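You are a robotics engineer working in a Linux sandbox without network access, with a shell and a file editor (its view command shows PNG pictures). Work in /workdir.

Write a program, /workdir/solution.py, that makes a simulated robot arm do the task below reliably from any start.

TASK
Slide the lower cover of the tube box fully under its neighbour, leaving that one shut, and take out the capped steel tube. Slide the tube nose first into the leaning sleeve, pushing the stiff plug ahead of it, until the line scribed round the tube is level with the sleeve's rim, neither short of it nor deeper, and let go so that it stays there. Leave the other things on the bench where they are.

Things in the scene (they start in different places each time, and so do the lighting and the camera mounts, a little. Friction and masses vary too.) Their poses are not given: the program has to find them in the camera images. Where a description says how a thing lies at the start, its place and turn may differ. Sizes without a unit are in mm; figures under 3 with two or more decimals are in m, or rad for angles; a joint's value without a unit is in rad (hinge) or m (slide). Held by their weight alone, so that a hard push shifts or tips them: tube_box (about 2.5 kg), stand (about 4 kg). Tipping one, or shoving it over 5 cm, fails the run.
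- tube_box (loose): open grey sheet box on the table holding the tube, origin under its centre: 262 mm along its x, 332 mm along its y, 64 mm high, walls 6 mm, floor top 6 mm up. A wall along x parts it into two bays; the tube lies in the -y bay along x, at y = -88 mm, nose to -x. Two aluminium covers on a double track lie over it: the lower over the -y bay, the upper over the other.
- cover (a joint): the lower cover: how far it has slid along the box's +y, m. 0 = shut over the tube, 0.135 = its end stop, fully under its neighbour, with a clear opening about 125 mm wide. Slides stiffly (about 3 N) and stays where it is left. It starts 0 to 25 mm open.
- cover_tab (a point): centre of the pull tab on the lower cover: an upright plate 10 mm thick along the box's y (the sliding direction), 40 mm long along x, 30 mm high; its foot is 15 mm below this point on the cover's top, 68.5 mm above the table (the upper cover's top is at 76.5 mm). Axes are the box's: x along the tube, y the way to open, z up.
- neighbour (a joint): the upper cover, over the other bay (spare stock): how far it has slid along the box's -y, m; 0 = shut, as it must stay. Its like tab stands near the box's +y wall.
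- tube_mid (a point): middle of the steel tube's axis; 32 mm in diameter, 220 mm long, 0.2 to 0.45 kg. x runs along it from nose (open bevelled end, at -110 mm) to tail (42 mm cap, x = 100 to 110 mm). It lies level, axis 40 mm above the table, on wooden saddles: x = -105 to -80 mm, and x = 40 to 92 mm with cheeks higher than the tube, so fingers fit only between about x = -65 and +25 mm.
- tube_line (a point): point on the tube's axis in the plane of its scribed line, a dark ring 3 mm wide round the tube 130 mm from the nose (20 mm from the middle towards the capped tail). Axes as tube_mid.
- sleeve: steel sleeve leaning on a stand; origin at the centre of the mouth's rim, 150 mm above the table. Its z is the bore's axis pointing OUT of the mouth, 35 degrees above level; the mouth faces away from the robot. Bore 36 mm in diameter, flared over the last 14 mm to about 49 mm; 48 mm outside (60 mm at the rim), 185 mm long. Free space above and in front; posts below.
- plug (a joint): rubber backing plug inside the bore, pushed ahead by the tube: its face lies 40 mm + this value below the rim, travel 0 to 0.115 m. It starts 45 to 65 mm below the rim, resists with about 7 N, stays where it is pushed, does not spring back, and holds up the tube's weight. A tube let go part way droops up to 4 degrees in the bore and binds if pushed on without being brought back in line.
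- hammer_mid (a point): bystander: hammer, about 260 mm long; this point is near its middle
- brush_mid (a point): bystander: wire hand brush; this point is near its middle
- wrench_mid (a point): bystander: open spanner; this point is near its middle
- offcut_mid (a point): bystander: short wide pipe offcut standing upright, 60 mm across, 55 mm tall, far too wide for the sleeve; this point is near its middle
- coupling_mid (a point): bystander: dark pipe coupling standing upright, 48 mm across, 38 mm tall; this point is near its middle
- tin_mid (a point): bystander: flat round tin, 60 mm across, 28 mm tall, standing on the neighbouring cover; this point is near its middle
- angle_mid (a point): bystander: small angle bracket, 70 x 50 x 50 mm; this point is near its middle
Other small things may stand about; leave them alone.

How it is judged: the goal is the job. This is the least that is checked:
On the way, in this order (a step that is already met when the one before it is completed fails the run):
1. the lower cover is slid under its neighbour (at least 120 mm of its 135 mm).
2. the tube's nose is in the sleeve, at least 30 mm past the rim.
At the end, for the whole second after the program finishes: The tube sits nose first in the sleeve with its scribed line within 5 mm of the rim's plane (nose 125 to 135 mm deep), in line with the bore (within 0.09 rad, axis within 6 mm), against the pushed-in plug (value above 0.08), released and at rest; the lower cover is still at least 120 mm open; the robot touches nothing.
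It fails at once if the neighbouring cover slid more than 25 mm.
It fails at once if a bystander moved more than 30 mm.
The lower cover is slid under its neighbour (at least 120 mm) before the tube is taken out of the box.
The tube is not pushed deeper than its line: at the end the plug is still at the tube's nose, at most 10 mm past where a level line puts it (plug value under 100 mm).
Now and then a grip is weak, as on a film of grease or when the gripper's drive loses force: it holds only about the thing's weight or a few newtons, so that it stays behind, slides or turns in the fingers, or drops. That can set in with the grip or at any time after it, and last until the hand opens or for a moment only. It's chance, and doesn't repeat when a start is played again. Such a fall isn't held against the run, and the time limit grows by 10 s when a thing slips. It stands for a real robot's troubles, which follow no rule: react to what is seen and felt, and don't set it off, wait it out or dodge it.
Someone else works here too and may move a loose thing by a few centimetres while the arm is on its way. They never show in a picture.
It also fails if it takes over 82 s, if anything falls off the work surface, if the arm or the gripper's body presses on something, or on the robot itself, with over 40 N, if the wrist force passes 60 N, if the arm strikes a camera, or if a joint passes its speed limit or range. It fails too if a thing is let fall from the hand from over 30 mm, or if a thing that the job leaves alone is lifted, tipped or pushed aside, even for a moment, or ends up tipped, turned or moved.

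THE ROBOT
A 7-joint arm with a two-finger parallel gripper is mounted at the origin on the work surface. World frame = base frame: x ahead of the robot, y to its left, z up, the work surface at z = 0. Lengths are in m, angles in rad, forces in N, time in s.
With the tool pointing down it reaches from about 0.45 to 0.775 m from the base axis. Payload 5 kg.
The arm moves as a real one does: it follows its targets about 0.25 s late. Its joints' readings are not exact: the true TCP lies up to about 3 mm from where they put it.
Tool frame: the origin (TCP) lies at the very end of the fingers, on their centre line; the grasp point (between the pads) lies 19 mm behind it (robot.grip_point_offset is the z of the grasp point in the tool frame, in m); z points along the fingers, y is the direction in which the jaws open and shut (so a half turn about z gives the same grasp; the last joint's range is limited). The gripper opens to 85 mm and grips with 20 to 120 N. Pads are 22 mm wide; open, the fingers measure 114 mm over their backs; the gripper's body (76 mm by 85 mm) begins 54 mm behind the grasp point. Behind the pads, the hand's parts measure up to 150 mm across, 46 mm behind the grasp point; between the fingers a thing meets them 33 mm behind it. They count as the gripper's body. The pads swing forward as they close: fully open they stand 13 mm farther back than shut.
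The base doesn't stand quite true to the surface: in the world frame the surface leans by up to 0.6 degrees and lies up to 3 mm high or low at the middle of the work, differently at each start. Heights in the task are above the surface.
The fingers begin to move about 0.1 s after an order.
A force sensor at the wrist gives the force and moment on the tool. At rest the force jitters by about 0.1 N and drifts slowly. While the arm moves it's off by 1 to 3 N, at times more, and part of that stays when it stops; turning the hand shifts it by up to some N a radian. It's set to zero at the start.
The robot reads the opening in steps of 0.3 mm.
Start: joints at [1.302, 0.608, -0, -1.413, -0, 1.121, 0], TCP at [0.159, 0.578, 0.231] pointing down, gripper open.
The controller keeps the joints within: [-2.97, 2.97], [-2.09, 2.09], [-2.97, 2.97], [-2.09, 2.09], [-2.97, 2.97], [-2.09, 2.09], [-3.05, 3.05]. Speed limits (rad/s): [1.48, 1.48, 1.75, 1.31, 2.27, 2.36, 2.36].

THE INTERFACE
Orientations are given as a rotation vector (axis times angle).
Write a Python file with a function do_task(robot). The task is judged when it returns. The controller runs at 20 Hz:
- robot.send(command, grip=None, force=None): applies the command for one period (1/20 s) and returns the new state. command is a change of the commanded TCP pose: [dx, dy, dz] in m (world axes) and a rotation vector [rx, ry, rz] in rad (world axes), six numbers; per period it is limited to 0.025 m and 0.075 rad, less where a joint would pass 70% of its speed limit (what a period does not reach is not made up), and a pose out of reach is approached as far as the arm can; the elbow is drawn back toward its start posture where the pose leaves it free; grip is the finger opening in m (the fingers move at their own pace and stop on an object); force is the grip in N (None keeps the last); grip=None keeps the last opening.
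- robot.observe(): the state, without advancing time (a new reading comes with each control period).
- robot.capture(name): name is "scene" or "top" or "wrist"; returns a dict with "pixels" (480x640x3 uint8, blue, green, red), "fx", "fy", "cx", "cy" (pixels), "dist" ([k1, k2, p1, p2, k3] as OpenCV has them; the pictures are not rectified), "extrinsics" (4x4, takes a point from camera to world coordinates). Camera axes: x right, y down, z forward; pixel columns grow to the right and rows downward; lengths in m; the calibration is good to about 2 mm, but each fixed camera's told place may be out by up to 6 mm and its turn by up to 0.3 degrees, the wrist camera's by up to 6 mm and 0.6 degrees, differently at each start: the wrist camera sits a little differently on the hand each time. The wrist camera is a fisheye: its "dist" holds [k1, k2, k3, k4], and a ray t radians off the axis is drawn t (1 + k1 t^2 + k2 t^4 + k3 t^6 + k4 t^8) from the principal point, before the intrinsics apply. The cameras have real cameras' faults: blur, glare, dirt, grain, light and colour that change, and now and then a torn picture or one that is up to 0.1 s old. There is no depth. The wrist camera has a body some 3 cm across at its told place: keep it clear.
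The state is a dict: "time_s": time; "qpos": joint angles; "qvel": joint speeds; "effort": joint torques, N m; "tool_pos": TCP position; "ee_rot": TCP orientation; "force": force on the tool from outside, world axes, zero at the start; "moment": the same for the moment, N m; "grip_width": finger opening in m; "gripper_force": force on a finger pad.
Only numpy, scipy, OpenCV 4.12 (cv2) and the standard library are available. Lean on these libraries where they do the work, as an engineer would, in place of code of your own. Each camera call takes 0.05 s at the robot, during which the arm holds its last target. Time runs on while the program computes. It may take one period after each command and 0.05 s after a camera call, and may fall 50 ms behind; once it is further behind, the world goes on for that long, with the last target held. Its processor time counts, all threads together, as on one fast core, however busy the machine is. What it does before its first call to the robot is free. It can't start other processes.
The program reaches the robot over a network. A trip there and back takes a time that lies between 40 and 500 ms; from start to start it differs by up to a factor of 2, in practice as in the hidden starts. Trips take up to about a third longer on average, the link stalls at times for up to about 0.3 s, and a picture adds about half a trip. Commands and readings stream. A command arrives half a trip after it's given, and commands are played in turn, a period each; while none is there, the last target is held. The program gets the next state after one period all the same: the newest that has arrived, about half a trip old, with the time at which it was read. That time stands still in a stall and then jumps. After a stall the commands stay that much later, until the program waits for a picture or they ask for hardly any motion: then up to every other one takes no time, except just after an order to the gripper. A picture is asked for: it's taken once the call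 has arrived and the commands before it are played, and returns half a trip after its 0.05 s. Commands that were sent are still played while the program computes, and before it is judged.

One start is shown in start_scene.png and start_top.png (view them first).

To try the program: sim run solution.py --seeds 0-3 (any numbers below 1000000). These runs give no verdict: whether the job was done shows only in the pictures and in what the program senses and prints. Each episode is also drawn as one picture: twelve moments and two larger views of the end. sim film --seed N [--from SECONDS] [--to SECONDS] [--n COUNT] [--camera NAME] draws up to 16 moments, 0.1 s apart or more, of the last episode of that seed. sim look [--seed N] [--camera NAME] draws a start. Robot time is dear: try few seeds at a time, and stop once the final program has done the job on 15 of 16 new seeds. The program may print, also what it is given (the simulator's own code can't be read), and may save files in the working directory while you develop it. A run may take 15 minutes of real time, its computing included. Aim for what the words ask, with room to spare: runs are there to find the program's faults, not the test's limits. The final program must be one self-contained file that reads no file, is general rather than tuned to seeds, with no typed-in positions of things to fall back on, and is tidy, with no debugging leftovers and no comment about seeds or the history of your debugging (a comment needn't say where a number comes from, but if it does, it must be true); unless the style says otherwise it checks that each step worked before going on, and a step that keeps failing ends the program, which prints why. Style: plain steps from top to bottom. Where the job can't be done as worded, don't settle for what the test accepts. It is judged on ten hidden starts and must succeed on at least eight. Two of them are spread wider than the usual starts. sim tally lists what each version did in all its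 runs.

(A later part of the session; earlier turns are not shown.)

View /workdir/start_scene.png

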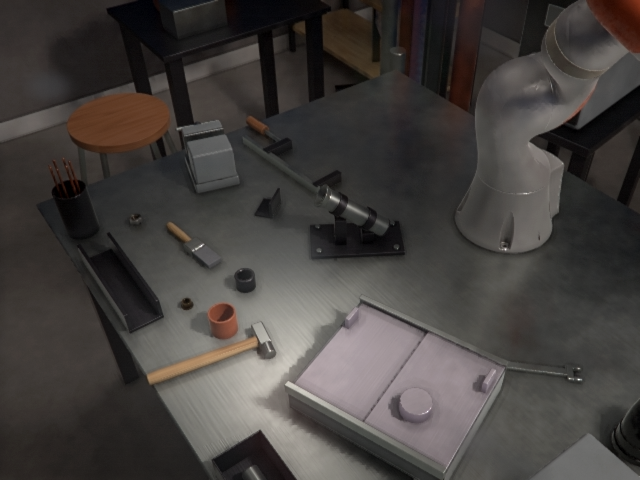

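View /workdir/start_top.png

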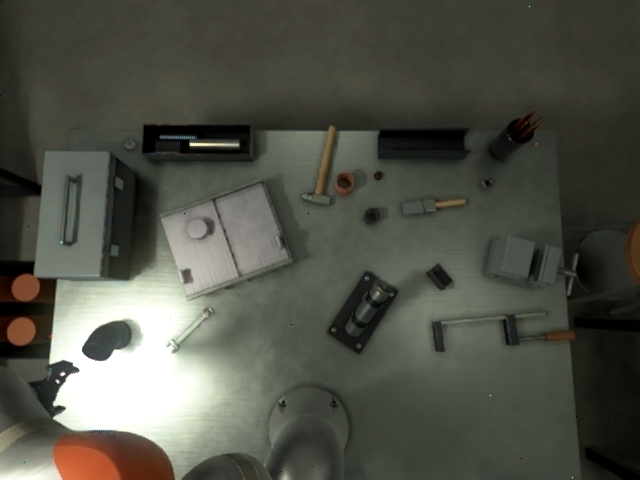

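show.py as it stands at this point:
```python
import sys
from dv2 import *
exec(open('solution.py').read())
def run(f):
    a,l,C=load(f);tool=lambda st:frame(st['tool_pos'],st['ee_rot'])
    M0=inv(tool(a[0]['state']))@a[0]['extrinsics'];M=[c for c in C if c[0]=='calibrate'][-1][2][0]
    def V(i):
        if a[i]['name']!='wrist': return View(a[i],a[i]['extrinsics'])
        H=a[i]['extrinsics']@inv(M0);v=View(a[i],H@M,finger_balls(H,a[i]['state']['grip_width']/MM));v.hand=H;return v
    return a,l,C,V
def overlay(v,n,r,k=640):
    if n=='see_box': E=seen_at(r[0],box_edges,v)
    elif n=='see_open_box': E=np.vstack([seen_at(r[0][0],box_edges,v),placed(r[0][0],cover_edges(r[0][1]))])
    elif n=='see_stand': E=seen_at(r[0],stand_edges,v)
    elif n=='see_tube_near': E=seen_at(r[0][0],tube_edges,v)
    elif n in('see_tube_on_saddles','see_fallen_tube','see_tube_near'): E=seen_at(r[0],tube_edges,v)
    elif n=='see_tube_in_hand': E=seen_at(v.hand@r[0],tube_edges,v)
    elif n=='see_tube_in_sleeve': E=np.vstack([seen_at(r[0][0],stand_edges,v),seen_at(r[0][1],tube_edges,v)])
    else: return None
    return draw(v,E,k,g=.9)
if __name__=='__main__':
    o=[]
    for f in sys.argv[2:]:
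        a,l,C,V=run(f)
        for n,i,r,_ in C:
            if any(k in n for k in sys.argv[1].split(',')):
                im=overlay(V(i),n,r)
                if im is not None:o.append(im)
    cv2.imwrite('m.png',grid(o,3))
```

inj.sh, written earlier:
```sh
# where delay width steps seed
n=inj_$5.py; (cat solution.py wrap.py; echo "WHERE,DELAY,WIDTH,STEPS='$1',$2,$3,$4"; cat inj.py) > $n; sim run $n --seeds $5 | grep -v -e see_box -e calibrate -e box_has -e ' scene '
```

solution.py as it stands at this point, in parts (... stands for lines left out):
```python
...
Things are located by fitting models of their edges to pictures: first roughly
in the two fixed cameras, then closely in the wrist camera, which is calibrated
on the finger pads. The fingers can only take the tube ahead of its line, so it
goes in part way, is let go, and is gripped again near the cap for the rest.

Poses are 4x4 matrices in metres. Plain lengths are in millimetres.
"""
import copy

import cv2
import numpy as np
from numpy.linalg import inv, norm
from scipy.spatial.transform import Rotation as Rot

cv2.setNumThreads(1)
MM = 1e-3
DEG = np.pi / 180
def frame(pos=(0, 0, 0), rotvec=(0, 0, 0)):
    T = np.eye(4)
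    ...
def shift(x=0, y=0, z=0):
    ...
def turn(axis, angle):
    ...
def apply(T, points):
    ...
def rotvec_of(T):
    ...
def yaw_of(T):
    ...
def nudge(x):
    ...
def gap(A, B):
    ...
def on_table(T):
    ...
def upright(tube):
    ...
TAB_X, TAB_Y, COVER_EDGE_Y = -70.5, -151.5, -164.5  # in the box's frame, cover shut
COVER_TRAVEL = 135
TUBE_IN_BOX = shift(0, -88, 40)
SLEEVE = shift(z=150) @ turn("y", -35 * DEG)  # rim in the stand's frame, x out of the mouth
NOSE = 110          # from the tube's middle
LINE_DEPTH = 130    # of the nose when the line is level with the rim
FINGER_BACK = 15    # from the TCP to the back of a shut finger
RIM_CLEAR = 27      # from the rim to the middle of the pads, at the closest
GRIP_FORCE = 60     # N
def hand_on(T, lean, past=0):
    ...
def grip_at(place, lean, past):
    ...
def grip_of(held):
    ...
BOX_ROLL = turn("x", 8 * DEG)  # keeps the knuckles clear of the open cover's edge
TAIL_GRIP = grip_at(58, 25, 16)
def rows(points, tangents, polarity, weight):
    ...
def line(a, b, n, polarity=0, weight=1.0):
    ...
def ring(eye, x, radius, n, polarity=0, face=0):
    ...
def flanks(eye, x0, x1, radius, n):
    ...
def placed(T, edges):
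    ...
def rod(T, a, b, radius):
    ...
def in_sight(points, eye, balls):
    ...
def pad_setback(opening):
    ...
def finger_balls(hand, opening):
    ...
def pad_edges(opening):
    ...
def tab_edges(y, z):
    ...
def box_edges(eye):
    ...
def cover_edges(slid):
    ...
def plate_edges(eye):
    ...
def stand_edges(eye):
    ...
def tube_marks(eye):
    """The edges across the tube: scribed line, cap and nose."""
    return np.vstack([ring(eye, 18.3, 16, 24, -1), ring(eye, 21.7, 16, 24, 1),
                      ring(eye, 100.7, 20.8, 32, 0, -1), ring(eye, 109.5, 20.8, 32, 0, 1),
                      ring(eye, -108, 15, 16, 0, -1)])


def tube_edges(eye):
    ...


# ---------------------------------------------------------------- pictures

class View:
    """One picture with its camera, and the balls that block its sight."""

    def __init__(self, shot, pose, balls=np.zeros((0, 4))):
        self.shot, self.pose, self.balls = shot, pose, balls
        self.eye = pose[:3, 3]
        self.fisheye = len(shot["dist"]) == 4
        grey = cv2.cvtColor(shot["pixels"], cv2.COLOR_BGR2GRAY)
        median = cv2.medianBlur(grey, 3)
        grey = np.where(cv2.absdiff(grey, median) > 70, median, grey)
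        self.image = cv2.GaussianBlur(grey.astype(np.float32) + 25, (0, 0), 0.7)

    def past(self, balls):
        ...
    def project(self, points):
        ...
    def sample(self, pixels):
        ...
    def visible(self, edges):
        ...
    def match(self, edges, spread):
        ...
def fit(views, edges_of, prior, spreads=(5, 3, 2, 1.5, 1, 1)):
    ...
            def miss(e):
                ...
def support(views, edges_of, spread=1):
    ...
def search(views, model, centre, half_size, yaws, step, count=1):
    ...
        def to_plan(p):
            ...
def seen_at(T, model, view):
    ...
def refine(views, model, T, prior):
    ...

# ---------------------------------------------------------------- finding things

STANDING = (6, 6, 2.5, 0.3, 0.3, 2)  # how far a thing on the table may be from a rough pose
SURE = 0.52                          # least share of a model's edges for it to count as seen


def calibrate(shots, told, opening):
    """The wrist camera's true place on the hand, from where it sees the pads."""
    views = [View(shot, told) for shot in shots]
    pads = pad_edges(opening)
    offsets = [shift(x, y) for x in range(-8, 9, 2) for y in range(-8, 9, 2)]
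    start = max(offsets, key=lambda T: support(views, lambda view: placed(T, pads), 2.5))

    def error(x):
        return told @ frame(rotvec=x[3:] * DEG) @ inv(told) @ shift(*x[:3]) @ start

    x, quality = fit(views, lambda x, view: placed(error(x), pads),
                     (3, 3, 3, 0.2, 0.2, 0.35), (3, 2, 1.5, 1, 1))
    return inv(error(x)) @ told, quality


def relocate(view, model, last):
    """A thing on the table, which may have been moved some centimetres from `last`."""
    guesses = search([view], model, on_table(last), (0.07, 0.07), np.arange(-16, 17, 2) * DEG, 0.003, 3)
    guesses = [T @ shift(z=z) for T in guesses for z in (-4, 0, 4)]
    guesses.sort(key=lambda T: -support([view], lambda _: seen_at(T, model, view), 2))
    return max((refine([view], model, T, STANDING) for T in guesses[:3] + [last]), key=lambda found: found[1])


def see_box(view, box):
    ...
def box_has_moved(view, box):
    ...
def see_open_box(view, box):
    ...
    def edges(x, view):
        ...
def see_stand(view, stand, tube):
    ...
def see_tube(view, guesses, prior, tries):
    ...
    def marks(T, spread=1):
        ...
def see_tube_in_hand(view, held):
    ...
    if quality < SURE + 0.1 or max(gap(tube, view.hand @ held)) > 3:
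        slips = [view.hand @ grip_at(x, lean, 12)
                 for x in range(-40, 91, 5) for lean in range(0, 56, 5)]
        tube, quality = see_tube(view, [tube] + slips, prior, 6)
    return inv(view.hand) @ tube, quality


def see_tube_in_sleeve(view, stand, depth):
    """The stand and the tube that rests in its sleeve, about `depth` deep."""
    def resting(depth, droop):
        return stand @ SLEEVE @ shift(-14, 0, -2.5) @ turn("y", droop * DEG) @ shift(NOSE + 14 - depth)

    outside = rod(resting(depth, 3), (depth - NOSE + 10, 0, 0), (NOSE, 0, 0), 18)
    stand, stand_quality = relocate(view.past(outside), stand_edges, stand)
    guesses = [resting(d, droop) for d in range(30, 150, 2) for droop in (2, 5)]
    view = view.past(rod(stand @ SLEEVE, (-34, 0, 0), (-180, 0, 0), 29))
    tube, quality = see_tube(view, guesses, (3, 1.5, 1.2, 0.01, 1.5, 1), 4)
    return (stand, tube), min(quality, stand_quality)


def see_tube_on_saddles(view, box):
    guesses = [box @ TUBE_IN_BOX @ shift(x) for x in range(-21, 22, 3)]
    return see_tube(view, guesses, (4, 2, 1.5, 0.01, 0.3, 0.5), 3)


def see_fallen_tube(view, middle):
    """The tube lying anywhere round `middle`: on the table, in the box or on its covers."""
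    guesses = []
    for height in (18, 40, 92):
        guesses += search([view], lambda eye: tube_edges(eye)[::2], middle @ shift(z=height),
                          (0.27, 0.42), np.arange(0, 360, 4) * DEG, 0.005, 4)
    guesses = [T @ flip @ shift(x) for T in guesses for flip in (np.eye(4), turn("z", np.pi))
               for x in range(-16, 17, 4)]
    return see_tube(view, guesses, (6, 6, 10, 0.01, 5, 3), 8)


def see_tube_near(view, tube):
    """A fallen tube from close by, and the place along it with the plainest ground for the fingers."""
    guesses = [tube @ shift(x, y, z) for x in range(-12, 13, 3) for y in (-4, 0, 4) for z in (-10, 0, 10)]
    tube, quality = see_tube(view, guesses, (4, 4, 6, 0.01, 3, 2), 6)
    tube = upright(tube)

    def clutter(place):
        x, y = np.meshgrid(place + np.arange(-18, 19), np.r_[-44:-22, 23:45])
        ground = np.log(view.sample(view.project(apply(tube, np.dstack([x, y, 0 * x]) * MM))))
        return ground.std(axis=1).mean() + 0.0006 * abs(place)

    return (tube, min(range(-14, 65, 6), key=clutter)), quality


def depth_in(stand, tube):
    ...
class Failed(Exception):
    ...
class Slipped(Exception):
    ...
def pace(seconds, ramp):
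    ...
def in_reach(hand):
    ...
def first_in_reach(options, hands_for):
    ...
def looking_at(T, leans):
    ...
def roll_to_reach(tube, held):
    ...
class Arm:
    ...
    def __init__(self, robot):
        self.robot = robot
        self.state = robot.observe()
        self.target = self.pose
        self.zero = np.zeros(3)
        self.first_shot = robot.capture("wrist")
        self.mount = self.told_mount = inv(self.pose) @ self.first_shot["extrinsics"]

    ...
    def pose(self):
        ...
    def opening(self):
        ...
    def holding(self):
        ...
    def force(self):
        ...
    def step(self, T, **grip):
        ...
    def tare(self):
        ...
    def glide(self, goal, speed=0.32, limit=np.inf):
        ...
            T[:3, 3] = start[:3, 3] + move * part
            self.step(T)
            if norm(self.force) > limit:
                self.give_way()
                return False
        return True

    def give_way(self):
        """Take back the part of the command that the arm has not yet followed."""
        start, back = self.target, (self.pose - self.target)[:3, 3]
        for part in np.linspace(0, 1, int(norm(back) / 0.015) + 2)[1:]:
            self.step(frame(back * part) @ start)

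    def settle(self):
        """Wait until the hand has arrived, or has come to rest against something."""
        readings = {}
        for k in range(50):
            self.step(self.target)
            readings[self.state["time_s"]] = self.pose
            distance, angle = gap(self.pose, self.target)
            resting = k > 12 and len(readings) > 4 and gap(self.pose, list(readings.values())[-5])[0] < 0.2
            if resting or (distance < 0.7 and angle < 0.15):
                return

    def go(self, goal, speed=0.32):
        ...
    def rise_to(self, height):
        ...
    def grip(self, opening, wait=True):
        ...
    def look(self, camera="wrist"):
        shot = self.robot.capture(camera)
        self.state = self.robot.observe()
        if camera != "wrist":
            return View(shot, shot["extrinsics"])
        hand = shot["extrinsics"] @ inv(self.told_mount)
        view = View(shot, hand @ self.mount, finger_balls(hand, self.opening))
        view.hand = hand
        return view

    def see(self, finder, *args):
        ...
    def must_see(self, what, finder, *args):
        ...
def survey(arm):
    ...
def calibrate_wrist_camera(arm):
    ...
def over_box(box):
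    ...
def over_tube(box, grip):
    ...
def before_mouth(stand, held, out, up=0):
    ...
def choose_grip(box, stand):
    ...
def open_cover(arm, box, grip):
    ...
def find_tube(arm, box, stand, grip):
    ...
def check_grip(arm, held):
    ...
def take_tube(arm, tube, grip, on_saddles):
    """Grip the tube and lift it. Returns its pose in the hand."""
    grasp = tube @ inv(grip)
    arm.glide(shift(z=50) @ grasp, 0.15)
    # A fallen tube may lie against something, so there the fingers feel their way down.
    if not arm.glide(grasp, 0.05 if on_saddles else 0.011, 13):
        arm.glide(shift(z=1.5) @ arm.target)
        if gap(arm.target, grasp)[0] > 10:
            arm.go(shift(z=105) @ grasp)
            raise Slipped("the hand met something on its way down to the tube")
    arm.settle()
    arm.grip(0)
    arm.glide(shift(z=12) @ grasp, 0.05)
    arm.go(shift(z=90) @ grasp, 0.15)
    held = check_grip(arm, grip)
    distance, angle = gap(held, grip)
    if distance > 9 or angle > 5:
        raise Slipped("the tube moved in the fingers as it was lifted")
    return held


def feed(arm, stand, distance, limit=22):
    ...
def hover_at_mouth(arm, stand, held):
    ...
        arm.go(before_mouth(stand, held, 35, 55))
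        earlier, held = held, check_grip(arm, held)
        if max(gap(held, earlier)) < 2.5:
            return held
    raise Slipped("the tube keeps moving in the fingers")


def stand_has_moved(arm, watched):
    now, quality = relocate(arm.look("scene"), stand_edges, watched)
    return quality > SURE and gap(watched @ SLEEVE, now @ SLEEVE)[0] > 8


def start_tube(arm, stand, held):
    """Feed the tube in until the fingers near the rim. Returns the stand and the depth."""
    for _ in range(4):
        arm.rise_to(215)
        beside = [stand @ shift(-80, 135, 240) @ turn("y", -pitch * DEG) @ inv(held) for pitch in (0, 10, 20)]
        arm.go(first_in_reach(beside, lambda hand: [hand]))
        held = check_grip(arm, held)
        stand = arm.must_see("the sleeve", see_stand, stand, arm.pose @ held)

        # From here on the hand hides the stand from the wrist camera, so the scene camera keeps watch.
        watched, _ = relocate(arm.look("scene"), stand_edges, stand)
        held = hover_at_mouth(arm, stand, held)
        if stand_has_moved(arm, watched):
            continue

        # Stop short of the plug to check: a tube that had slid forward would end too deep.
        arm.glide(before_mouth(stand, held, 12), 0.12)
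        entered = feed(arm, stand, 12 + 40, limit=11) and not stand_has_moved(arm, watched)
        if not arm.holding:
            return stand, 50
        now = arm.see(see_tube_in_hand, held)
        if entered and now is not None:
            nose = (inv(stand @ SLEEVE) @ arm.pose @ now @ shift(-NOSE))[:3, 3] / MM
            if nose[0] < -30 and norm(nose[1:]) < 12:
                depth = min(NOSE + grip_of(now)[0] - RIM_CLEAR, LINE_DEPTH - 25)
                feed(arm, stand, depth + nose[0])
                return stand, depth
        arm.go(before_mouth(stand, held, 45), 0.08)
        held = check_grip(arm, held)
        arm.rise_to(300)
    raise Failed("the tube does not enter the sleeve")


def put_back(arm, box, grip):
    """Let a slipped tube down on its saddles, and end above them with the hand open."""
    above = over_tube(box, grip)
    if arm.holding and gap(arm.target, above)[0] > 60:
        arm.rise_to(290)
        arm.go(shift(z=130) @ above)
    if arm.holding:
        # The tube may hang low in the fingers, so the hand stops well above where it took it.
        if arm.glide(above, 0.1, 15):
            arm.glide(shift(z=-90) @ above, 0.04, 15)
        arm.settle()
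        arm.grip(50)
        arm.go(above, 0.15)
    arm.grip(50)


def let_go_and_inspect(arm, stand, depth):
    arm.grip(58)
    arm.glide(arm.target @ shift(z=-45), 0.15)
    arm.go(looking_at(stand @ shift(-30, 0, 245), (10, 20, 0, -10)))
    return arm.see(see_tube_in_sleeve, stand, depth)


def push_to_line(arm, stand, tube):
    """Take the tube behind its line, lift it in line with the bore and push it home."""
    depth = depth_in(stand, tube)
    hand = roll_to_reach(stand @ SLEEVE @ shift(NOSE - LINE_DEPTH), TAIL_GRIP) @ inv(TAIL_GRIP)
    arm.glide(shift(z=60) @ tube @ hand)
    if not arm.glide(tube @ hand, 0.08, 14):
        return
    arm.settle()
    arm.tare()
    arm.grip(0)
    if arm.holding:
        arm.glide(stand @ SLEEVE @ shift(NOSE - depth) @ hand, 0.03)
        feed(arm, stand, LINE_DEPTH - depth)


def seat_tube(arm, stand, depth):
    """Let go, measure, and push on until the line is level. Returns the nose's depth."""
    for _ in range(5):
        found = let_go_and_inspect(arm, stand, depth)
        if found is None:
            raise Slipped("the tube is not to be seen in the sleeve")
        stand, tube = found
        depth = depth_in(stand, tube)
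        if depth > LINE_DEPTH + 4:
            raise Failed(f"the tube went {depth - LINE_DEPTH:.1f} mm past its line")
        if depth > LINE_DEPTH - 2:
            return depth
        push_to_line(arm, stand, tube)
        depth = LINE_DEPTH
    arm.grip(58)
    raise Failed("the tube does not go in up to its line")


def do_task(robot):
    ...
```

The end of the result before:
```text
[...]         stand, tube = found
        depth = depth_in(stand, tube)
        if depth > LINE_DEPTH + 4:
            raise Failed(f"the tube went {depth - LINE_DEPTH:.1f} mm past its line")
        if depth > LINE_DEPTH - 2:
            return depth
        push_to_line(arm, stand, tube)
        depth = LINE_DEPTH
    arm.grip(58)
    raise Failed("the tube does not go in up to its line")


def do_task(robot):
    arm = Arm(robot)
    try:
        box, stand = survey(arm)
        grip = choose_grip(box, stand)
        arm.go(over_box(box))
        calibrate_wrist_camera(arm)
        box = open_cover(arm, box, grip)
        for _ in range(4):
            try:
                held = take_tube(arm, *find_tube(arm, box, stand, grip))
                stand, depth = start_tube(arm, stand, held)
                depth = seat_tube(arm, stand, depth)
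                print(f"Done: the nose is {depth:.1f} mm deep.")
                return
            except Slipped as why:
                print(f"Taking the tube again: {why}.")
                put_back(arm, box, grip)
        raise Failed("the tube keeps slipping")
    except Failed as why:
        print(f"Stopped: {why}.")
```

```bash
cd /workdir; python3 - <<'E'
exec(open('ed.py').read())
rep("looking_at(stand @ shift(-30, 0, 245), (10, 20, 0, -10))","looking_at(stand @ shift(-10, 0, 250), (5, 15, -5, -15))")
between('def stand_has_moved','def start_tube','''def stand_has_moved(arm, watched):
    """Whether the stand has shifted in the scene camera's picture by more than 3 pixels."""
    view = arm.look("scene")
    now, quality = relocate(view, stand_edges, watched)
    points = plate_edges(np.zeros(3))[:, :3]
    shifts = view.project(apply(now, points)) - view.project(apply(watched, points))
    return quality > SURE and norm(shifts, axis=1).mean() > 3


''')
rep('''    for _ in range(5):
        found = let_go_and_inspect(arm, stand, depth)''','''    for pushes_left in range(4, -1, -1):
        found = let_go_and_inspect(arm, stand, depth)''')
rep('''        push_to_line(arm, stand, tube)
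        depth = LINE_DEPTH
    arm.grip(58)
    raise Failed("the tube does not go in up to its line")''','''        if not pushes_left:
            raise Failed(f"the tube stays {LINE_DEPTH - depth:.1f} mm short of its line")
        push_to_line(arm, stand, tube)
        depth = LINE_DEPTH''')
rep('''    def __init__(self, shot, pose, balls=np.zeros((0, 4))):
        self.shot, self.pose, self.balls = shot, pose, balls''','''    def __init__(self, shot, pose, balls=np.zeros((0, 4)), hand=None):
        self.shot, self.pose, self.balls, self.hand = shot, pose, balls, hand''')
rep('''        view = View(shot, hand @ self.mount, finger_balls(hand, self.opening))
        view.hand = hand
        return view''','''        return View(shot, hand @ self.mount, finger_balls(hand, self.opening), hand)''')
save()
E
cat > side.py <<'E'
_seat = seat_tube
def seat_tube(arm, stand, depth):
    d = _seat(arm, stand, depth)
    S = [c for c in _R[0].calls if c[0] == 'see_tube_in_sleeve'][-1][2][0][0]
    arm.go(hand_on(S @ shift(0, 0, 260) @ turn('z', np.pi / 2), 10))
    arm.go(hand_on(S @ shift(0, -20, 215) @ turn('z', np.pi / 2), 50))
    say('SIDE'); arm.see(see_tube_in_sleeve, S, 130)
    return d
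E
cat solution.py wrap.py side.py > dev.py; sim run dev.py --seeds 23-24 | grep -v -e see_box -e box_has -e survey; bash inj.sh start_tube 5.0 0.036 6 11 | cut -c1-150;  bash inj.sh start_tube 1.3 0.036 6 10 | cut -c1-150
```

```text
seed 23: ran (6.83 s, 1.27 s of it while the program computed)
  peaks (forces smoothed over 0.04 s; joint_speed as a share of its limit): {'wrist_N': 1.85, 'joint_speed': 0.34}
  printed:
    4.5 calibrate [ 6.3 -5.  -1.2] 0.44
    4.9 calibrate [ 6.2 -4.8 -1.1] 0.44
    5.3 calibrate [ 6.1 -4.8 -1. ] 0.43
    Stopped: the wrist camera cannot make out the finger pads.
    FILE r_219706289
    DIPS []
seed 24: ran (56.75 s, 6.62 s of it while the program computed)
  peaks (forces smoothed over 0.04 s; joint_speed as a share of its limit): {'wrist_N': 9.9, 'joint_speed': 0.43}; upsets: ['stand was moved 35 mm at 24.1 s']
  printed:
    5.6 calibrate [-3.8  4.  -1.2] 0.81
    14.1 see_open_box [558.7 172.3   1.4   0.8  -0.4 -30.5] 134.46 0.83
    14.4 see_tube_on_saddles [ 4.4 -0.2 -0.2  0.  -0.3  0. ] 0.90
    19.5 see_tube_in_hand 5.13 24.91 13.97 0.78
    22.4 see_tube_in_hand 5.16 24.81 14.00 0.75
    22.9 see_stand [ 395.3 -274.8   -3.4    0.3   -0.2  -35.8] 0.85
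    23.5 scene 3.68 0.32 0.77
    25.5 see_tube_in_hand 5.25 24.66 14.27 0.83
    26.0 scene 31.72 0.42 0.82
    28.0 see_tube_in_hand 5.15 24.78 14.06 0.77
    28.5 see_stand [ 362.9 -289.5   -4.4    0.4   -0.2  -36.1] 0.87
    29.3 scene 4.82 0.18 0.74
    31.4 see_tube_in_hand 5.26 24.63 14.28 0.82
    32.0 scene 1.37 0.24 0.84
    35.0 feed True 52 min [-0.8 -0.9 -0.8] max [0.5 0.5 1.3] gf 59.51
    35.5 scene 0.97 0.23 0.84
    35.8 see_tube_in_hand 5.23 24.52 14.18 0.82
    38.1 feed True 48.00 min [-0.2 -0.8  0.5] max [11.7  1.1  5.2] gf 60.14
    41.0 see_tube_in_sleeve [-1.3  0.2  0.4  0.1 -0.1  0.3] [24.6  0.1 -5.2 -0.   4.8 -0.2] depth 85.46 0.91
    46.5 feed True 44.54 min [-2.  -0.2 -2.2] max [9.7 1.1 0.8] gf 59.71
    49.6 see_tube_in_sleeve [ 0.   0.1  0.1 -0.  -0.2  0.1] [-19.6   0.2  -2.4  -0.    3.3  -0.3] depth 129.63 0.91
    54.6 SIDE
    55.4 see_tube_in_sleeve [-2.4  0.3  1.1  0.1  0.6  0.1] [-18.7  -0.4  -2.5   0.    2.6   0.1] depth 128.75 0.79
    Done: the nose is 129.6 mm deep.
    FILE r_219779573
    DIPS [(46.8, 0)]
seed 23 drawn, picture: /workdir/pics/film_31_23.png
seed 24 drawn, picture: /workdir/pics/film_31_24.png
2 run
seed 11: ran (49.16 s, 6.26 s of it while the program computed)
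  peaks (forces smoothed over 0.04 s; joint_speed as a share of its limit): {'wrist_N': 7.48, 'joint_speed': 0.46}
  printed:
    1.4 survey [466. 318.   0.   0.   0.   3.] [ 556. -360.    0.    0.    0.  -15.]
    12.8 see_open_box [463.3 315.9  -7.2   0.4  -0.3   2.1] 134.27 0.84
    13.1 see_tube_on_saddles [-2.3  1.2  1.3  0.  -0.1  0.1] 0.87
    18.2 see_tube_in_hand 4.81 24.49 14.97 0.88
    21.4 see_tube_in_hand 4.82 24.44 14.82 0.88
    22.0 see_stand [ 558.  -361.    -2.6   -0.1   -0.   -14.7] 0.93
    23.2 INJECT [ 573.5 -285.7  241.6]
    Taking the tube again: the tube is not where the hand took it.
    24.8 put_back None
    28.7 see_fallen_tube [490.5 241.   88.9  -0.1  -2.1  -1.3] 0.66
    31.0 see_tube_near [495.9 235.7 100.8   0.   -2.1   1.4] -2 0.59
    Taking the tube again: the tube is not where the hand took it.
    39.8 put_back None
    40.1 see_tube_on_saddles [16.2  0.5 -0.1  0.   0.1 -0.2] 0.49
    40.4 see_tube_on_saddles [16.2  0.9  0.4  0.   0.1 -0.1] 0.50
    40.7 see_tube_on_saddles [16.1  1.2 -0.2  0.   0.1 -0.2] 0.50
    44.4 see_fallen_tube [490.8 293.6  22.8   0.   -3.5  -0.8] 0.65
    47.1 see_tube_near [495.3 298.1  16.4   0.1  -2.9   2.3] -14 0.50
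    47.4 see_tube_near [495.3 298.2  16.    0.1  -2.7   2.2] -14 0.52
    47.8 see_tube_near [495.2 298.2  16.    0.   -2.8   2. ] -14 0.51
    Stopped: the fallen tube cannot be made out.
    FILE r_219858883
    DIPS [(23.4, 37)]
seed 11 drawn, picture: /workdir/pics/film_32_11.png
1 run
seed 10: stopped at 36.01 s: the force at the wrist passed 60 N (36.01 s, 3.34 s of it while the program computed)
  peaks (forces smoothed over 0.04 s; joint_speed as a share of its limit): {'wrist_N': 60.65, 'joint_speed': 0.55}
  printed:
    1.3 survey [568. 222.   0.   0.   0.  -3.] [ 508. -234.    0.    0.    0.  -40.]
    14.4 see_open_box [564.  216.6   0.8   0.4   0.4  -3.2] 134.21 0.91
    14.8 see_tube_on_saddles [ 0.2 -0.1 -0.4 -0.  -0.3 -0.1] 0.88
    20.1 see_tube_in_hand 4.72 24.59 14.13 0.83
    21.4 INJECT [552.8  83.5 217. ]
    Taking the tube again: the tube is not where the hand took it.
    23.2 put_back None
    27.5 see_fallen_tube [ 484.2 -109.4   12.3   -1.2   -3.3  -37.8] 0.81
    29.9 see_tube_near [ 481.9 -109.2   16.3   -0.4   -1.3  -37. ] -2 0.84
    FILE r_219912483
    DIPS [(21.6, 37)]
seed 10 drawn, picture: /workdir/pics/film_33_10.png
1 run
```

```bash
cd /workdir; python3 - <<'E'
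from show import *
a,l,C,V=run('r_219706289');M=C[1][2][0]
o=[a[0]['pixels'],a[3]['pixels'],np.vstack([draw(View(a[i],M),pad_edges(85.3),2.6,(230,265,476,355),g=.7) for i in (0,3)])]
a,l,C,V=run('r_219858883')
for c in [c for c in C if c[0]=='see_fallen_tube'][:1]+[c for c in C if c[0]=='see_tube_near'][:1]:
    v=V(c[1]);T=c[2][0] if c[0]=='see_fallen_tube' else c[2][0][0];o.append(draw(v,seen_at(T,tube_edges,v),1,(0,0,640,480)))
a,l,C,V=run('r_219912483');o.append(a[-1]['pixels'])
for s,c,k in l[-34::2]+l[-1:]: print('%.2f'%s['time_s'],(s['tool_pos']*1e3).round(1),(c[:3]*1e3).round(1),s['force'].round(1),round(s['grip_width']*1e3,1))
cv2.imwrite('m.png',grid(o,3))
E
```

View /workdir/m.png

```text
34.28 [ 478.2 -105.8   26.3] [ 0.   0.  -0.5] [5.  6.4 4.1] 50.1
34.38 [ 478.2 -105.8   25.2] [ 0.   0.  -0.5] [5.1 6.4 3.9] 50.1
34.48 [ 478.2 -105.8   24.1] [ 0.   0.  -0.5] [5.1 6.2 3.8] 50.1
34.58 [ 478.2 -105.8   23. ] [ 0.   0.  -0.5] [5.1 6.2 3.6] 50.1
34.68 [ 478.2 -105.8   21.9] [ 0.   0.  -0.5] [5.2 6.2 3.2] 50.1
34.77 [ 478.2 -105.8   21. ] [ 0.   0.  -0.5] [5.4 6.5 3.5] 50.1
34.88 [ 478.2 -105.8   19.7] [ 0.   0.  -0.5] [5.2 6.3 3.5] 50.1
34.98 [ 478.2 -105.8   18.7] [ 0.   0.  -0.5] [5.2 6.6 3.5] 50.1
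35.08 [ 478.2 -105.8   17.5] [ 0.   0.  -0.5] [5.3 6.2 3.6] 50.1
35.18 [ 478.2 -105.8   16.4] [ 0.   0.  -0.5] [5.  6.2 3.8] 50.1
35.28 [ 478.2 -105.8   15.3] [ 0.   0.  -0.5] [5.2 6.3 3.5] 50.1
35.38 [ 478.2 -105.8   14.2] [ 0.   0.  -0.5] [5.2 6.7 3.4] 50.1
35.48 [ 478.2 -105.8   13.1] [ 0.   0.  -0.5] [5.3 6.4 3.4] 50.1
35.58 [ 478.2 -105.8   12. ] [ 0.   0.  -0.5] [5.5 6.2 3.3] 50.1
35.67 [ 478.2 -105.8   11. ] [ 0.   0.  -0.5] [5.6 6.6 5.8] 50.1
35.78 [ 478.3 -105.8   10.1] [0.4 0.3 5.6] [ 5.5  8.2 21.5] 50.1
35.88 [ 478.4 -105.7    9.4] [0.  0.  0.3] [ 4.7  9.5 40.1] 50.1
35.93 [ 478.4 -105.7    9. ] [0.  0.  0.4] [ 4.1  9.9 51.6] 50.1
```

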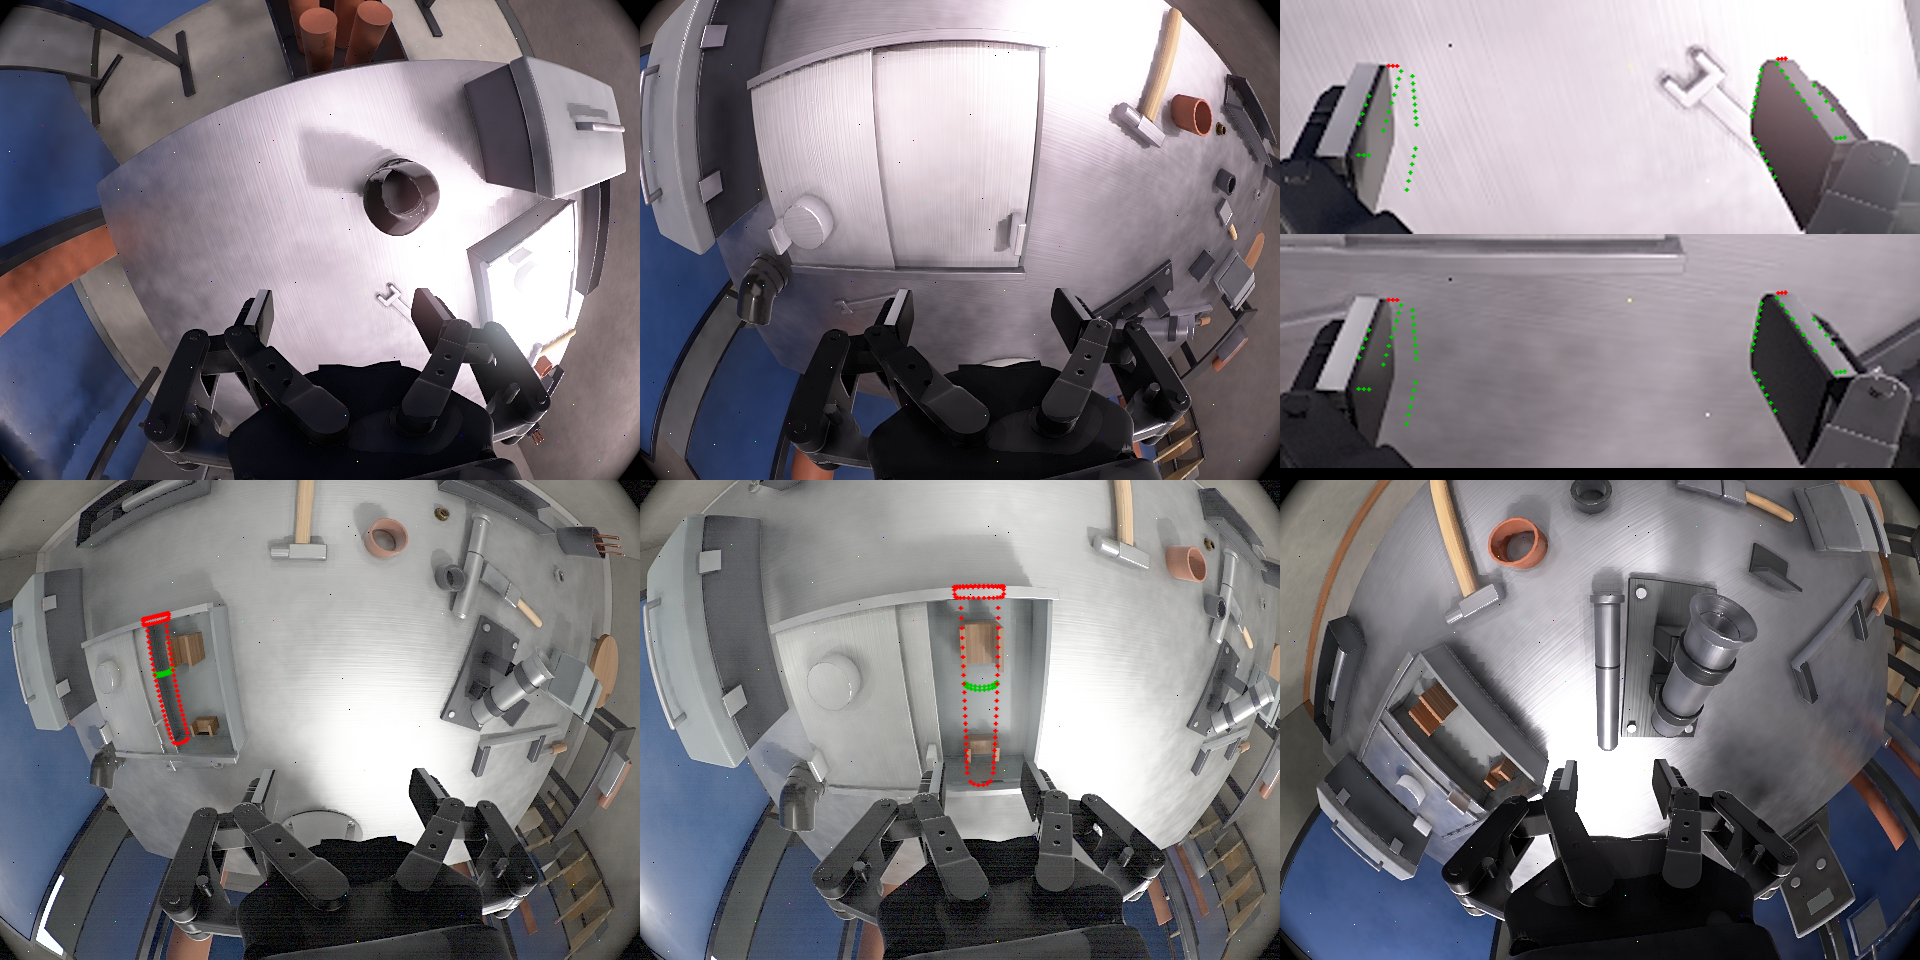

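```bash
cd /workdir; python3 - <<'E'
exec(open('ed.py').read())
between('def calibrate(','def relocate','''def calibrate(shots, told, opening):
    """The wrist camera's true place on the hand, from where it sees the pads."""
    views = [View(shot, told) for shot in shots]
    pads = pad_edges(opening)

    def fit_from(start):
        def error(x):
            return told @ frame(rotvec=x[3:] * DEG) @ inv(told) @ shift(*x[:3]) @ start

        x, quality = fit(views, lambda x, view: placed(error(x), pads),
                         (3, 3, 3, 0.2, 0.2, 0.35), (3, 2, 1.5, 1, 1))
        return inv(error(x)) @ told, quality

    offsets = [shift(*p) for p in itertools.product(np.arange(-7.5, 8, 2.5), repeat=3) if norm(p) < 10]
    offsets.sort(key=lambda T: -support(views, lambda _: placed(T, pads), 2.5))
    return max(map(fit_from, offsets[:6]), key=lambda found: found[1])


''')
rep("import copy\n","import copy\nimport itertools\n")
rep('''    return np.vstack([ring(eye, 18.3, 16, 24, -1), ring(eye, 21.7, 16, 24, 1),''','''    return np.vstack([ring(eye, 18.3, 16, 44, -1), ring(eye, 21.7, 16, 44, 1),''')
between('    def give_way','    def settle','''    def give_way(self):
        """Note where the hand met something and draw back. The arm lags behind its
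        target, so the target goes back by twice that lag to stop it soon."""
        self.contact = self.pose
        start, back = self.target, 2 * (self.pose - self.target)[:3, 3]
        for part in np.linspace(0, 1, int(norm(back) / 0.015) + 2)[1:]:
            self.step(frame(back * part) @ start)

''')
rep("        self.zero = np.zeros(3)\n","        self.zero = np.zeros(3)\n        self.contact = None\n")
rep('''    arm.glide(shift(z=50) @ grasp, 0.15)
''','''    arm.glide(shift(z=45) @ grasp, 0.15)
''')
rep('''0.05 if on_saddles else 0.011, 13):
        arm.glide(shift(z=1.5) @ arm.target)
        if gap(arm.target, grasp)[0] > 10:
            arm.go(shift(z=105) @ grasp)
            raise Slipped("the hand met something on its way down to the tube")
''','''0.05 if on_saddles else 0.007, 12):
        if gap(arm.contact, grasp)[0] > 8:
            arm.go(shift(z=105) @ grasp)
            raise Slipped("the hand met something on its way down to the tube")
        arm.glide(shift(z=1.5) @ arm.contact)
''')
rep("    arm.glide(shift(z=12) @ grasp, 0.05)\n","    arm.glide(shift(z=12) @ arm.target, 0.05)\n")
rep('''            arm.glide(shift(z=-90) @ above, 0.04, 15)
''','''            arm.glide(shift(z=-90) @ above, 0.03, 15)
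''')
save()
E
cat > t14.py <<'E'
from show import *
import glob,time
for f in sorted(glob.glob('data/r_21[89]*')):
    try:a,l,C,V=run(f[5:-4])
    except Exception: continue
    M0=inv(frame(a[0]['state']['tool_pos'],a[0]['state']['ee_rot']))@a[0]['extrinsics'];old=[c for c in C if c[0]=='calibrate'][-1][2]
    t=time.time();M,q=calibrate([a[0],a[3]],M0,85.3);print(f[7:-4],((M-M0)[:3,3]/MM).round(1),'%.2f d=%.1f %.2fs'%(q,gap(M,old[0])[0],time.time()-t),end=' ')
    for n,i,r,args in C:
        if n=='see_fallen_tube': T,q=see_fallen_tube(V(i),args[0]);print('| fallen',(T[:3,3]/MM).round(),'%.2f'%q,end=' ')
        if n=='see_tube_near': (T,p),q=see_tube_near(V(i),args[0]);print('near %.2f'%q,end=' ')
    print()
E
python3 t14.py & sed -i 's/0.04 \*\* 2/0.02 ** 2/' t11.py; python3 t11.py 0.02 > k.txt; wait; cat k.txt
```

```text
218260893 [ 3.6 -2.5  2.9] 0.75 d=0.2 0.38s 
218308879 [ 0.2 -0.8  3.6] 0.77 d=0.2 0.39s 
218388695 [ 5.1 -1.3  0.5] 0.78 d=0.1 0.31s 
218554517 [ 3.7 -2.5  2.8] 0.79 d=0.1 0.37s 
218555109 [-3.5 -2.1 -1.6] 0.77 d=0.1 0.28s 
218558690 [ 0.4 -2.4  5.2] 0.79 d=0.2 0.31s 
218621008 [-0.8 -0.6 -3.7] 0.79 d=0.1 0.31s 
218791265 [0.4 1.2 2.5] 0.79 d=0.2 0.33s 
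218858963 [1.7 1.5 2.3] 0.83 d=0.1 0.34s | fallen [ 433. -111.   15.] 0.73 near 0.89 
218922421 [ 0.6 -3.   2.9] 0.80 d=0.2 0.31s 
219095622 [ 4.1  3.1 -1.9] 0.81 d=0.1 0.31s | fallen [ 478. -107.   16.] 0.76 near 0.88 
219147464 [ 5.1 -2.1 -0.4] 0.78 d=0.1 0.27s | fallen [491. 206.  44.] 0.66 near 0.80 
219228817 [-1.6 -0.2  4.5] 0.82 d=0.1 0.29s | fallen [580. 165.  30.] 0.72 near 0.66 
219339905 [ 3.1 -2.   2. ] 0.80 d=0.1 0.47s 
219342323 [3.3 0.5 4.3] 0.81 d=0.1 0.28s 
219343710 [-0.9  4.8  4.5] 0.76 d=0.2 0.28s 
219352778 [ 0.7 -3.5  3.9] 0.79 d=0.1 0.28s 
219408394 [2.2 2.3 1.2] 0.82 d=0.2 0.28s 
219411685 [-3.2  0.4  4.8] 0.79 d=0.2 0.28s 
219418981 [-0.  -0.8  3.2] 0.83 d=0.1 0.27s 
219434920 [ 3.8 -1.6  5.1] 0.71 d=0.3 0.27s 
219487106 [-1.4 -0.6  2.7] 0.81 d=0.2 0.28s 
219487787 [ 2.9 -1.1 -0.5] 0.78 d=0.1 0.46s 
219706289 [ 1.4 -1.2  5.9] 0.80 d=9.0 0.46s 
219779573 [-3.9  4.1 -1.1] 0.81 d=0.1 0.46s 
219858883 [ 5.1 -2.1 -0.4] 0.78 d=0.1 0.47s | fallen [ 697. -277.   18.] 0.69 near 0.47 | fallen [ 697. -278.   17.] 0.66 near 0.41 near 0.42 near 0.42 
219912483 [ 4.   3.1 -1.8] 0.81 d=0.1 0.33s | fallen [ 484. -109.   14.] 0.83 near 0.85 
0.02
   hand 47 [0.62 0.68 0.8  0.85 0.87]
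   handw 235 [0.07 0.19 0.35 0.51 0.61]
   sl 20 [0.76 0.85 0.89 0.92 0.94]
   slw 77 [0.09 0.16 0.27 0.4  0.58]
   box 30 [0.63 0.7  0.84 0.88 0.91]
   boxw 90 [0.23 0.27 0.5  0.62 0.68]
   st 12 [0.66 0.73 0.83 0.87 0.89]
   stw 36 [0.14 0.18 0.27 0.31 0.34]
   sad 10 [0.78 0.86 0.87 0.88 0.92]
   sadw 30 [0.21 0.25 0.33 0.47 0.54]
```

```bash
cd /workdir; python3 - <<'E'
exec(open('ed.py').read())
between('def see_fallen_tube','def see_tube_near','''def see_fallen_tube(view, middle):
    """The tube lying anywhere round `middle`: on the table, in the box or on its covers."""
    def outline(eye):
        return np.vstack([flanks(eye, -105, 95, 16, 16), tube_marks(eye)[::3]])

    found = []
    for height, count in ((18, 10), (40, 3), (92, 3)):
        for T in search([view], outline, middle @ shift(z=height), (0.27, 0.42),
                        np.arange(0, 360, 4) * DEG, 0.005, count):
            guesses = [T @ turn("z", flip) @ shift(x) for flip in (0, np.pi) for x in range(-16, 17, 4)]
            found.append(see_tube(view, guesses, (6, 6, 10, 0.01, 5, 3), 2))
    return max(found, key=lambda f: f[1] + support([view], lambda _: seen_at(f[0], outline, view)))


''')
save()
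E
python3 t14.py | grep fallen; bash inj.sh start_tube 1.3 0.036 6 10 | cut -c1-150;  bash inj.sh start_tube 3.3 0.036 6 23 | cut -c1-150
```

```text
218858963 [1.7 1.5 2.3] 0.83 d=0.1 0.27s | fallen [ 434. -110.   17.] 0.74 near 0.89 
219095622 [ 4.1  3.1 -1.9] 0.81 d=0.1 0.28s | fallen [ 478. -107.   16.] 0.76 near 0.88 
219147464 [ 5.1 -2.1 -0.4] 0.78 d=0.1 0.28s | fallen [ 626. -245.   17.] 0.73 near 0.80 
219228817 [-1.6 -0.2  4.5] 0.82 d=0.1 0.31s | fallen [580. 169.  29.] 0.76 near 0.66 
219858883 [ 5.1 -2.1 -0.4] 0.78 d=0.1 0.28s | fallen [ 698. -280.   15.] 0.74 near 0.47 | fallen [ 697. -280.   16.] 0.75 near 0.41 near 0.42 near 0.42 
219912483 [ 4.   3.1 -1.8] 0.81 d=0.1 0.30s | fallen [ 485. -108.   22.] 0.77 near 0.85 
seed 10: ran (68.18 s, 7.53 s of it while the program computed)
  peaks (forces smoothed over 0.04 s; joint_speed as a share of its limit): {'wrist_N': 35.17, 'joint_speed': 0.55}
  printed:
    1.7 survey [568. 222.   0.   0.   0.  -3.] [ 508. -234.    0.    0.    0.  -40.]
    15.1 see_open_box [564.  216.5   0.8   0.4   0.4  -3.2] 134.16 0.91
    15.4 see_tube_on_saddles [ 0.2 -0.1 -0.4 -0.  -0.3 -0. ] 0.89
    20.6 see_tube_in_hand 4.73 24.56 14.17 0.87
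    21.9 INJECT [551.9  75.3 217.6]
    Taking the tube again: the tube is not where the hand took it.
    23.7 put_back None
    28.6 see_fallen_tube [ 484.8 -107.8   15.    -0.8   -2.1  -39.4] 0.78
    31.0 see_tube_near [ 479.8 -112.4   17.8   -0.7   -2.   -38.4] -2 0.86
    42.4 see_tube_in_hand -2.01 14.09 6.26 0.85
    44.5 see_tube_in_hand -2.20 14.02 6.51 0.84
    45.2 see_stand [ 505.7 -249.4   -1.1    0.     0.2  -39.6] 0.90
    47.9 see_tube_in_hand -1.73 13.45 6.62 0.86
    51.4 feed True 52 min [-0.2 -0.8 -0.9] max [0.7 0.3 0.7] gf 59.43
    52.2 see_tube_in_hand -1.90 13.61 6.53 0.86
    54.5 feed True 41.09 min [-0.1 -0.9  0.1] max [7.5 0.5 1.4] gf 59.66
    57.7 see_tube_in_sleeve [-1.9 -0.8  0.2 -0.1  0.1 -0.1] [31.1  0.2 -6.3 -0.   5.3 -0.1] depth 78.95 0.84
    63.6 feed True 51.05 min [-1.4 -0.5 -1.9] max [10.3  1.2  0.5] gf 59.62
    66.8 see_tube_in_sleeve [-0.2  0.  -0.4 -0.   0.2  0. ] [-20.4   0.1  -2.   -0.    3.4  -0.1] depth 130.44 0.91
    Done: the nose is 130.4 mm deep.
    FILE r_220146592
    DIPS [(22.2, 37), (54.7, 42)]
seed 10 drawn, picture: /workdir/pics/film_34_10.png
1 run
seed 23: ran (76.86 s, 7.98 s of it while the program computed)
  peaks (forces smoothed over 0.04 s; joint_speed as a share of its limit): {'wrist_N': 9.66, 'joint_speed': 0.6}; upsets: ['stand was moved 27 mm at 
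  printed:
    1.4 survey [544. 324.   0.   0.   0.  12.] [ 418. -264.    0.    0.    0.  -40.]
    14.4 see_open_box [542.1 321.2  -1.1   0.4   0.1  12. ] 134.98 0.86
    14.7 see_tube_on_saddles [ 3.6  1.4  1.6  0.  -0.2 -0. ] 0.89
    19.7 see_tube_in_hand 4.21 24.69 14.18 0.80
    22.8 see_tube_in_hand 4.26 24.43 14.33 0.80
    23.5 see_stand [ 441.4 -249.4    2.2   -0.2   -0.2  -37.3] 0.91
    24.1 INJECT [ 442.2 -108.1  227. ]
    Taking the tube again: the tube is not where the hand took it.
    26.5 put_back None
    30.2 see_fallen_tube [ 444.9 -115.6   18.8   -0.8   -2.1  -39.9] 0.83
    32.5 see_tube_near [ 443.1 -113.6   19.6   -0.7   -1.9  -40. ] -2 0.85
    43.6 see_tube_in_hand -1.67 14.76 13.67 0.86
    45.3 see_tube_in_hand -1.56 14.49 13.66 0.85
    45.9 see_stand [ 441.5 -249.3    1.8   -0.1   -0.2  -37.5] 0.91
    48.7 see_tube_in_hand -1.42 13.73 14.26 0.84
    52.4 feed True 52 min [-0.2 -0.6 -0.9] max [0.9 0.4 2.4] gf 59.64
    53.2 see_tube_in_hand -1.36 13.43 13.84 0.78
    55.3 feed True 41.20 min [ 0.  -0.6  1.6] max [8.3 0.9 3.6] gf 59.97
    58.4 see_tube_in_sleeve [-1.3 -1.4  0.3 -0.3 -0.1 -0.2] [30.3  0.2 -6.1 -0.   5.5 -0.1] depth 79.81 0.85
    64.4 feed True 50.19 min [-2.7 -0.3 -2.6] max [6.8 1.  5.7] gf 59.32
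    67.4 see_tube_in_sleeve [ 0.1 -0.1  0.  -0.1 -0.   0. ] [16.4 -0.3 -4.4 -0.   4.1 -0.2] depth 93.70 0.89
    72.4 feed True 36.30 min [-1.2 -0.5 -2.8] max [ 5.4  1.1 -0.7] gf 59.62
    75.5 see_tube_in_sleeve [-0.1 -0.  -0.1 -0.  -0.  -0.1] [-19.8  -0.1  -2.2  -0.    3.   -0.1] depth 129.79 0.88
    Done: the nose is 129.8 mm deep.
    FILE r_220340548
    DIPS [(24.3, 37), (64.6, 0)]
seed 23 drawn, picture: /workdir/pics/film_35_23.png
1 run
```

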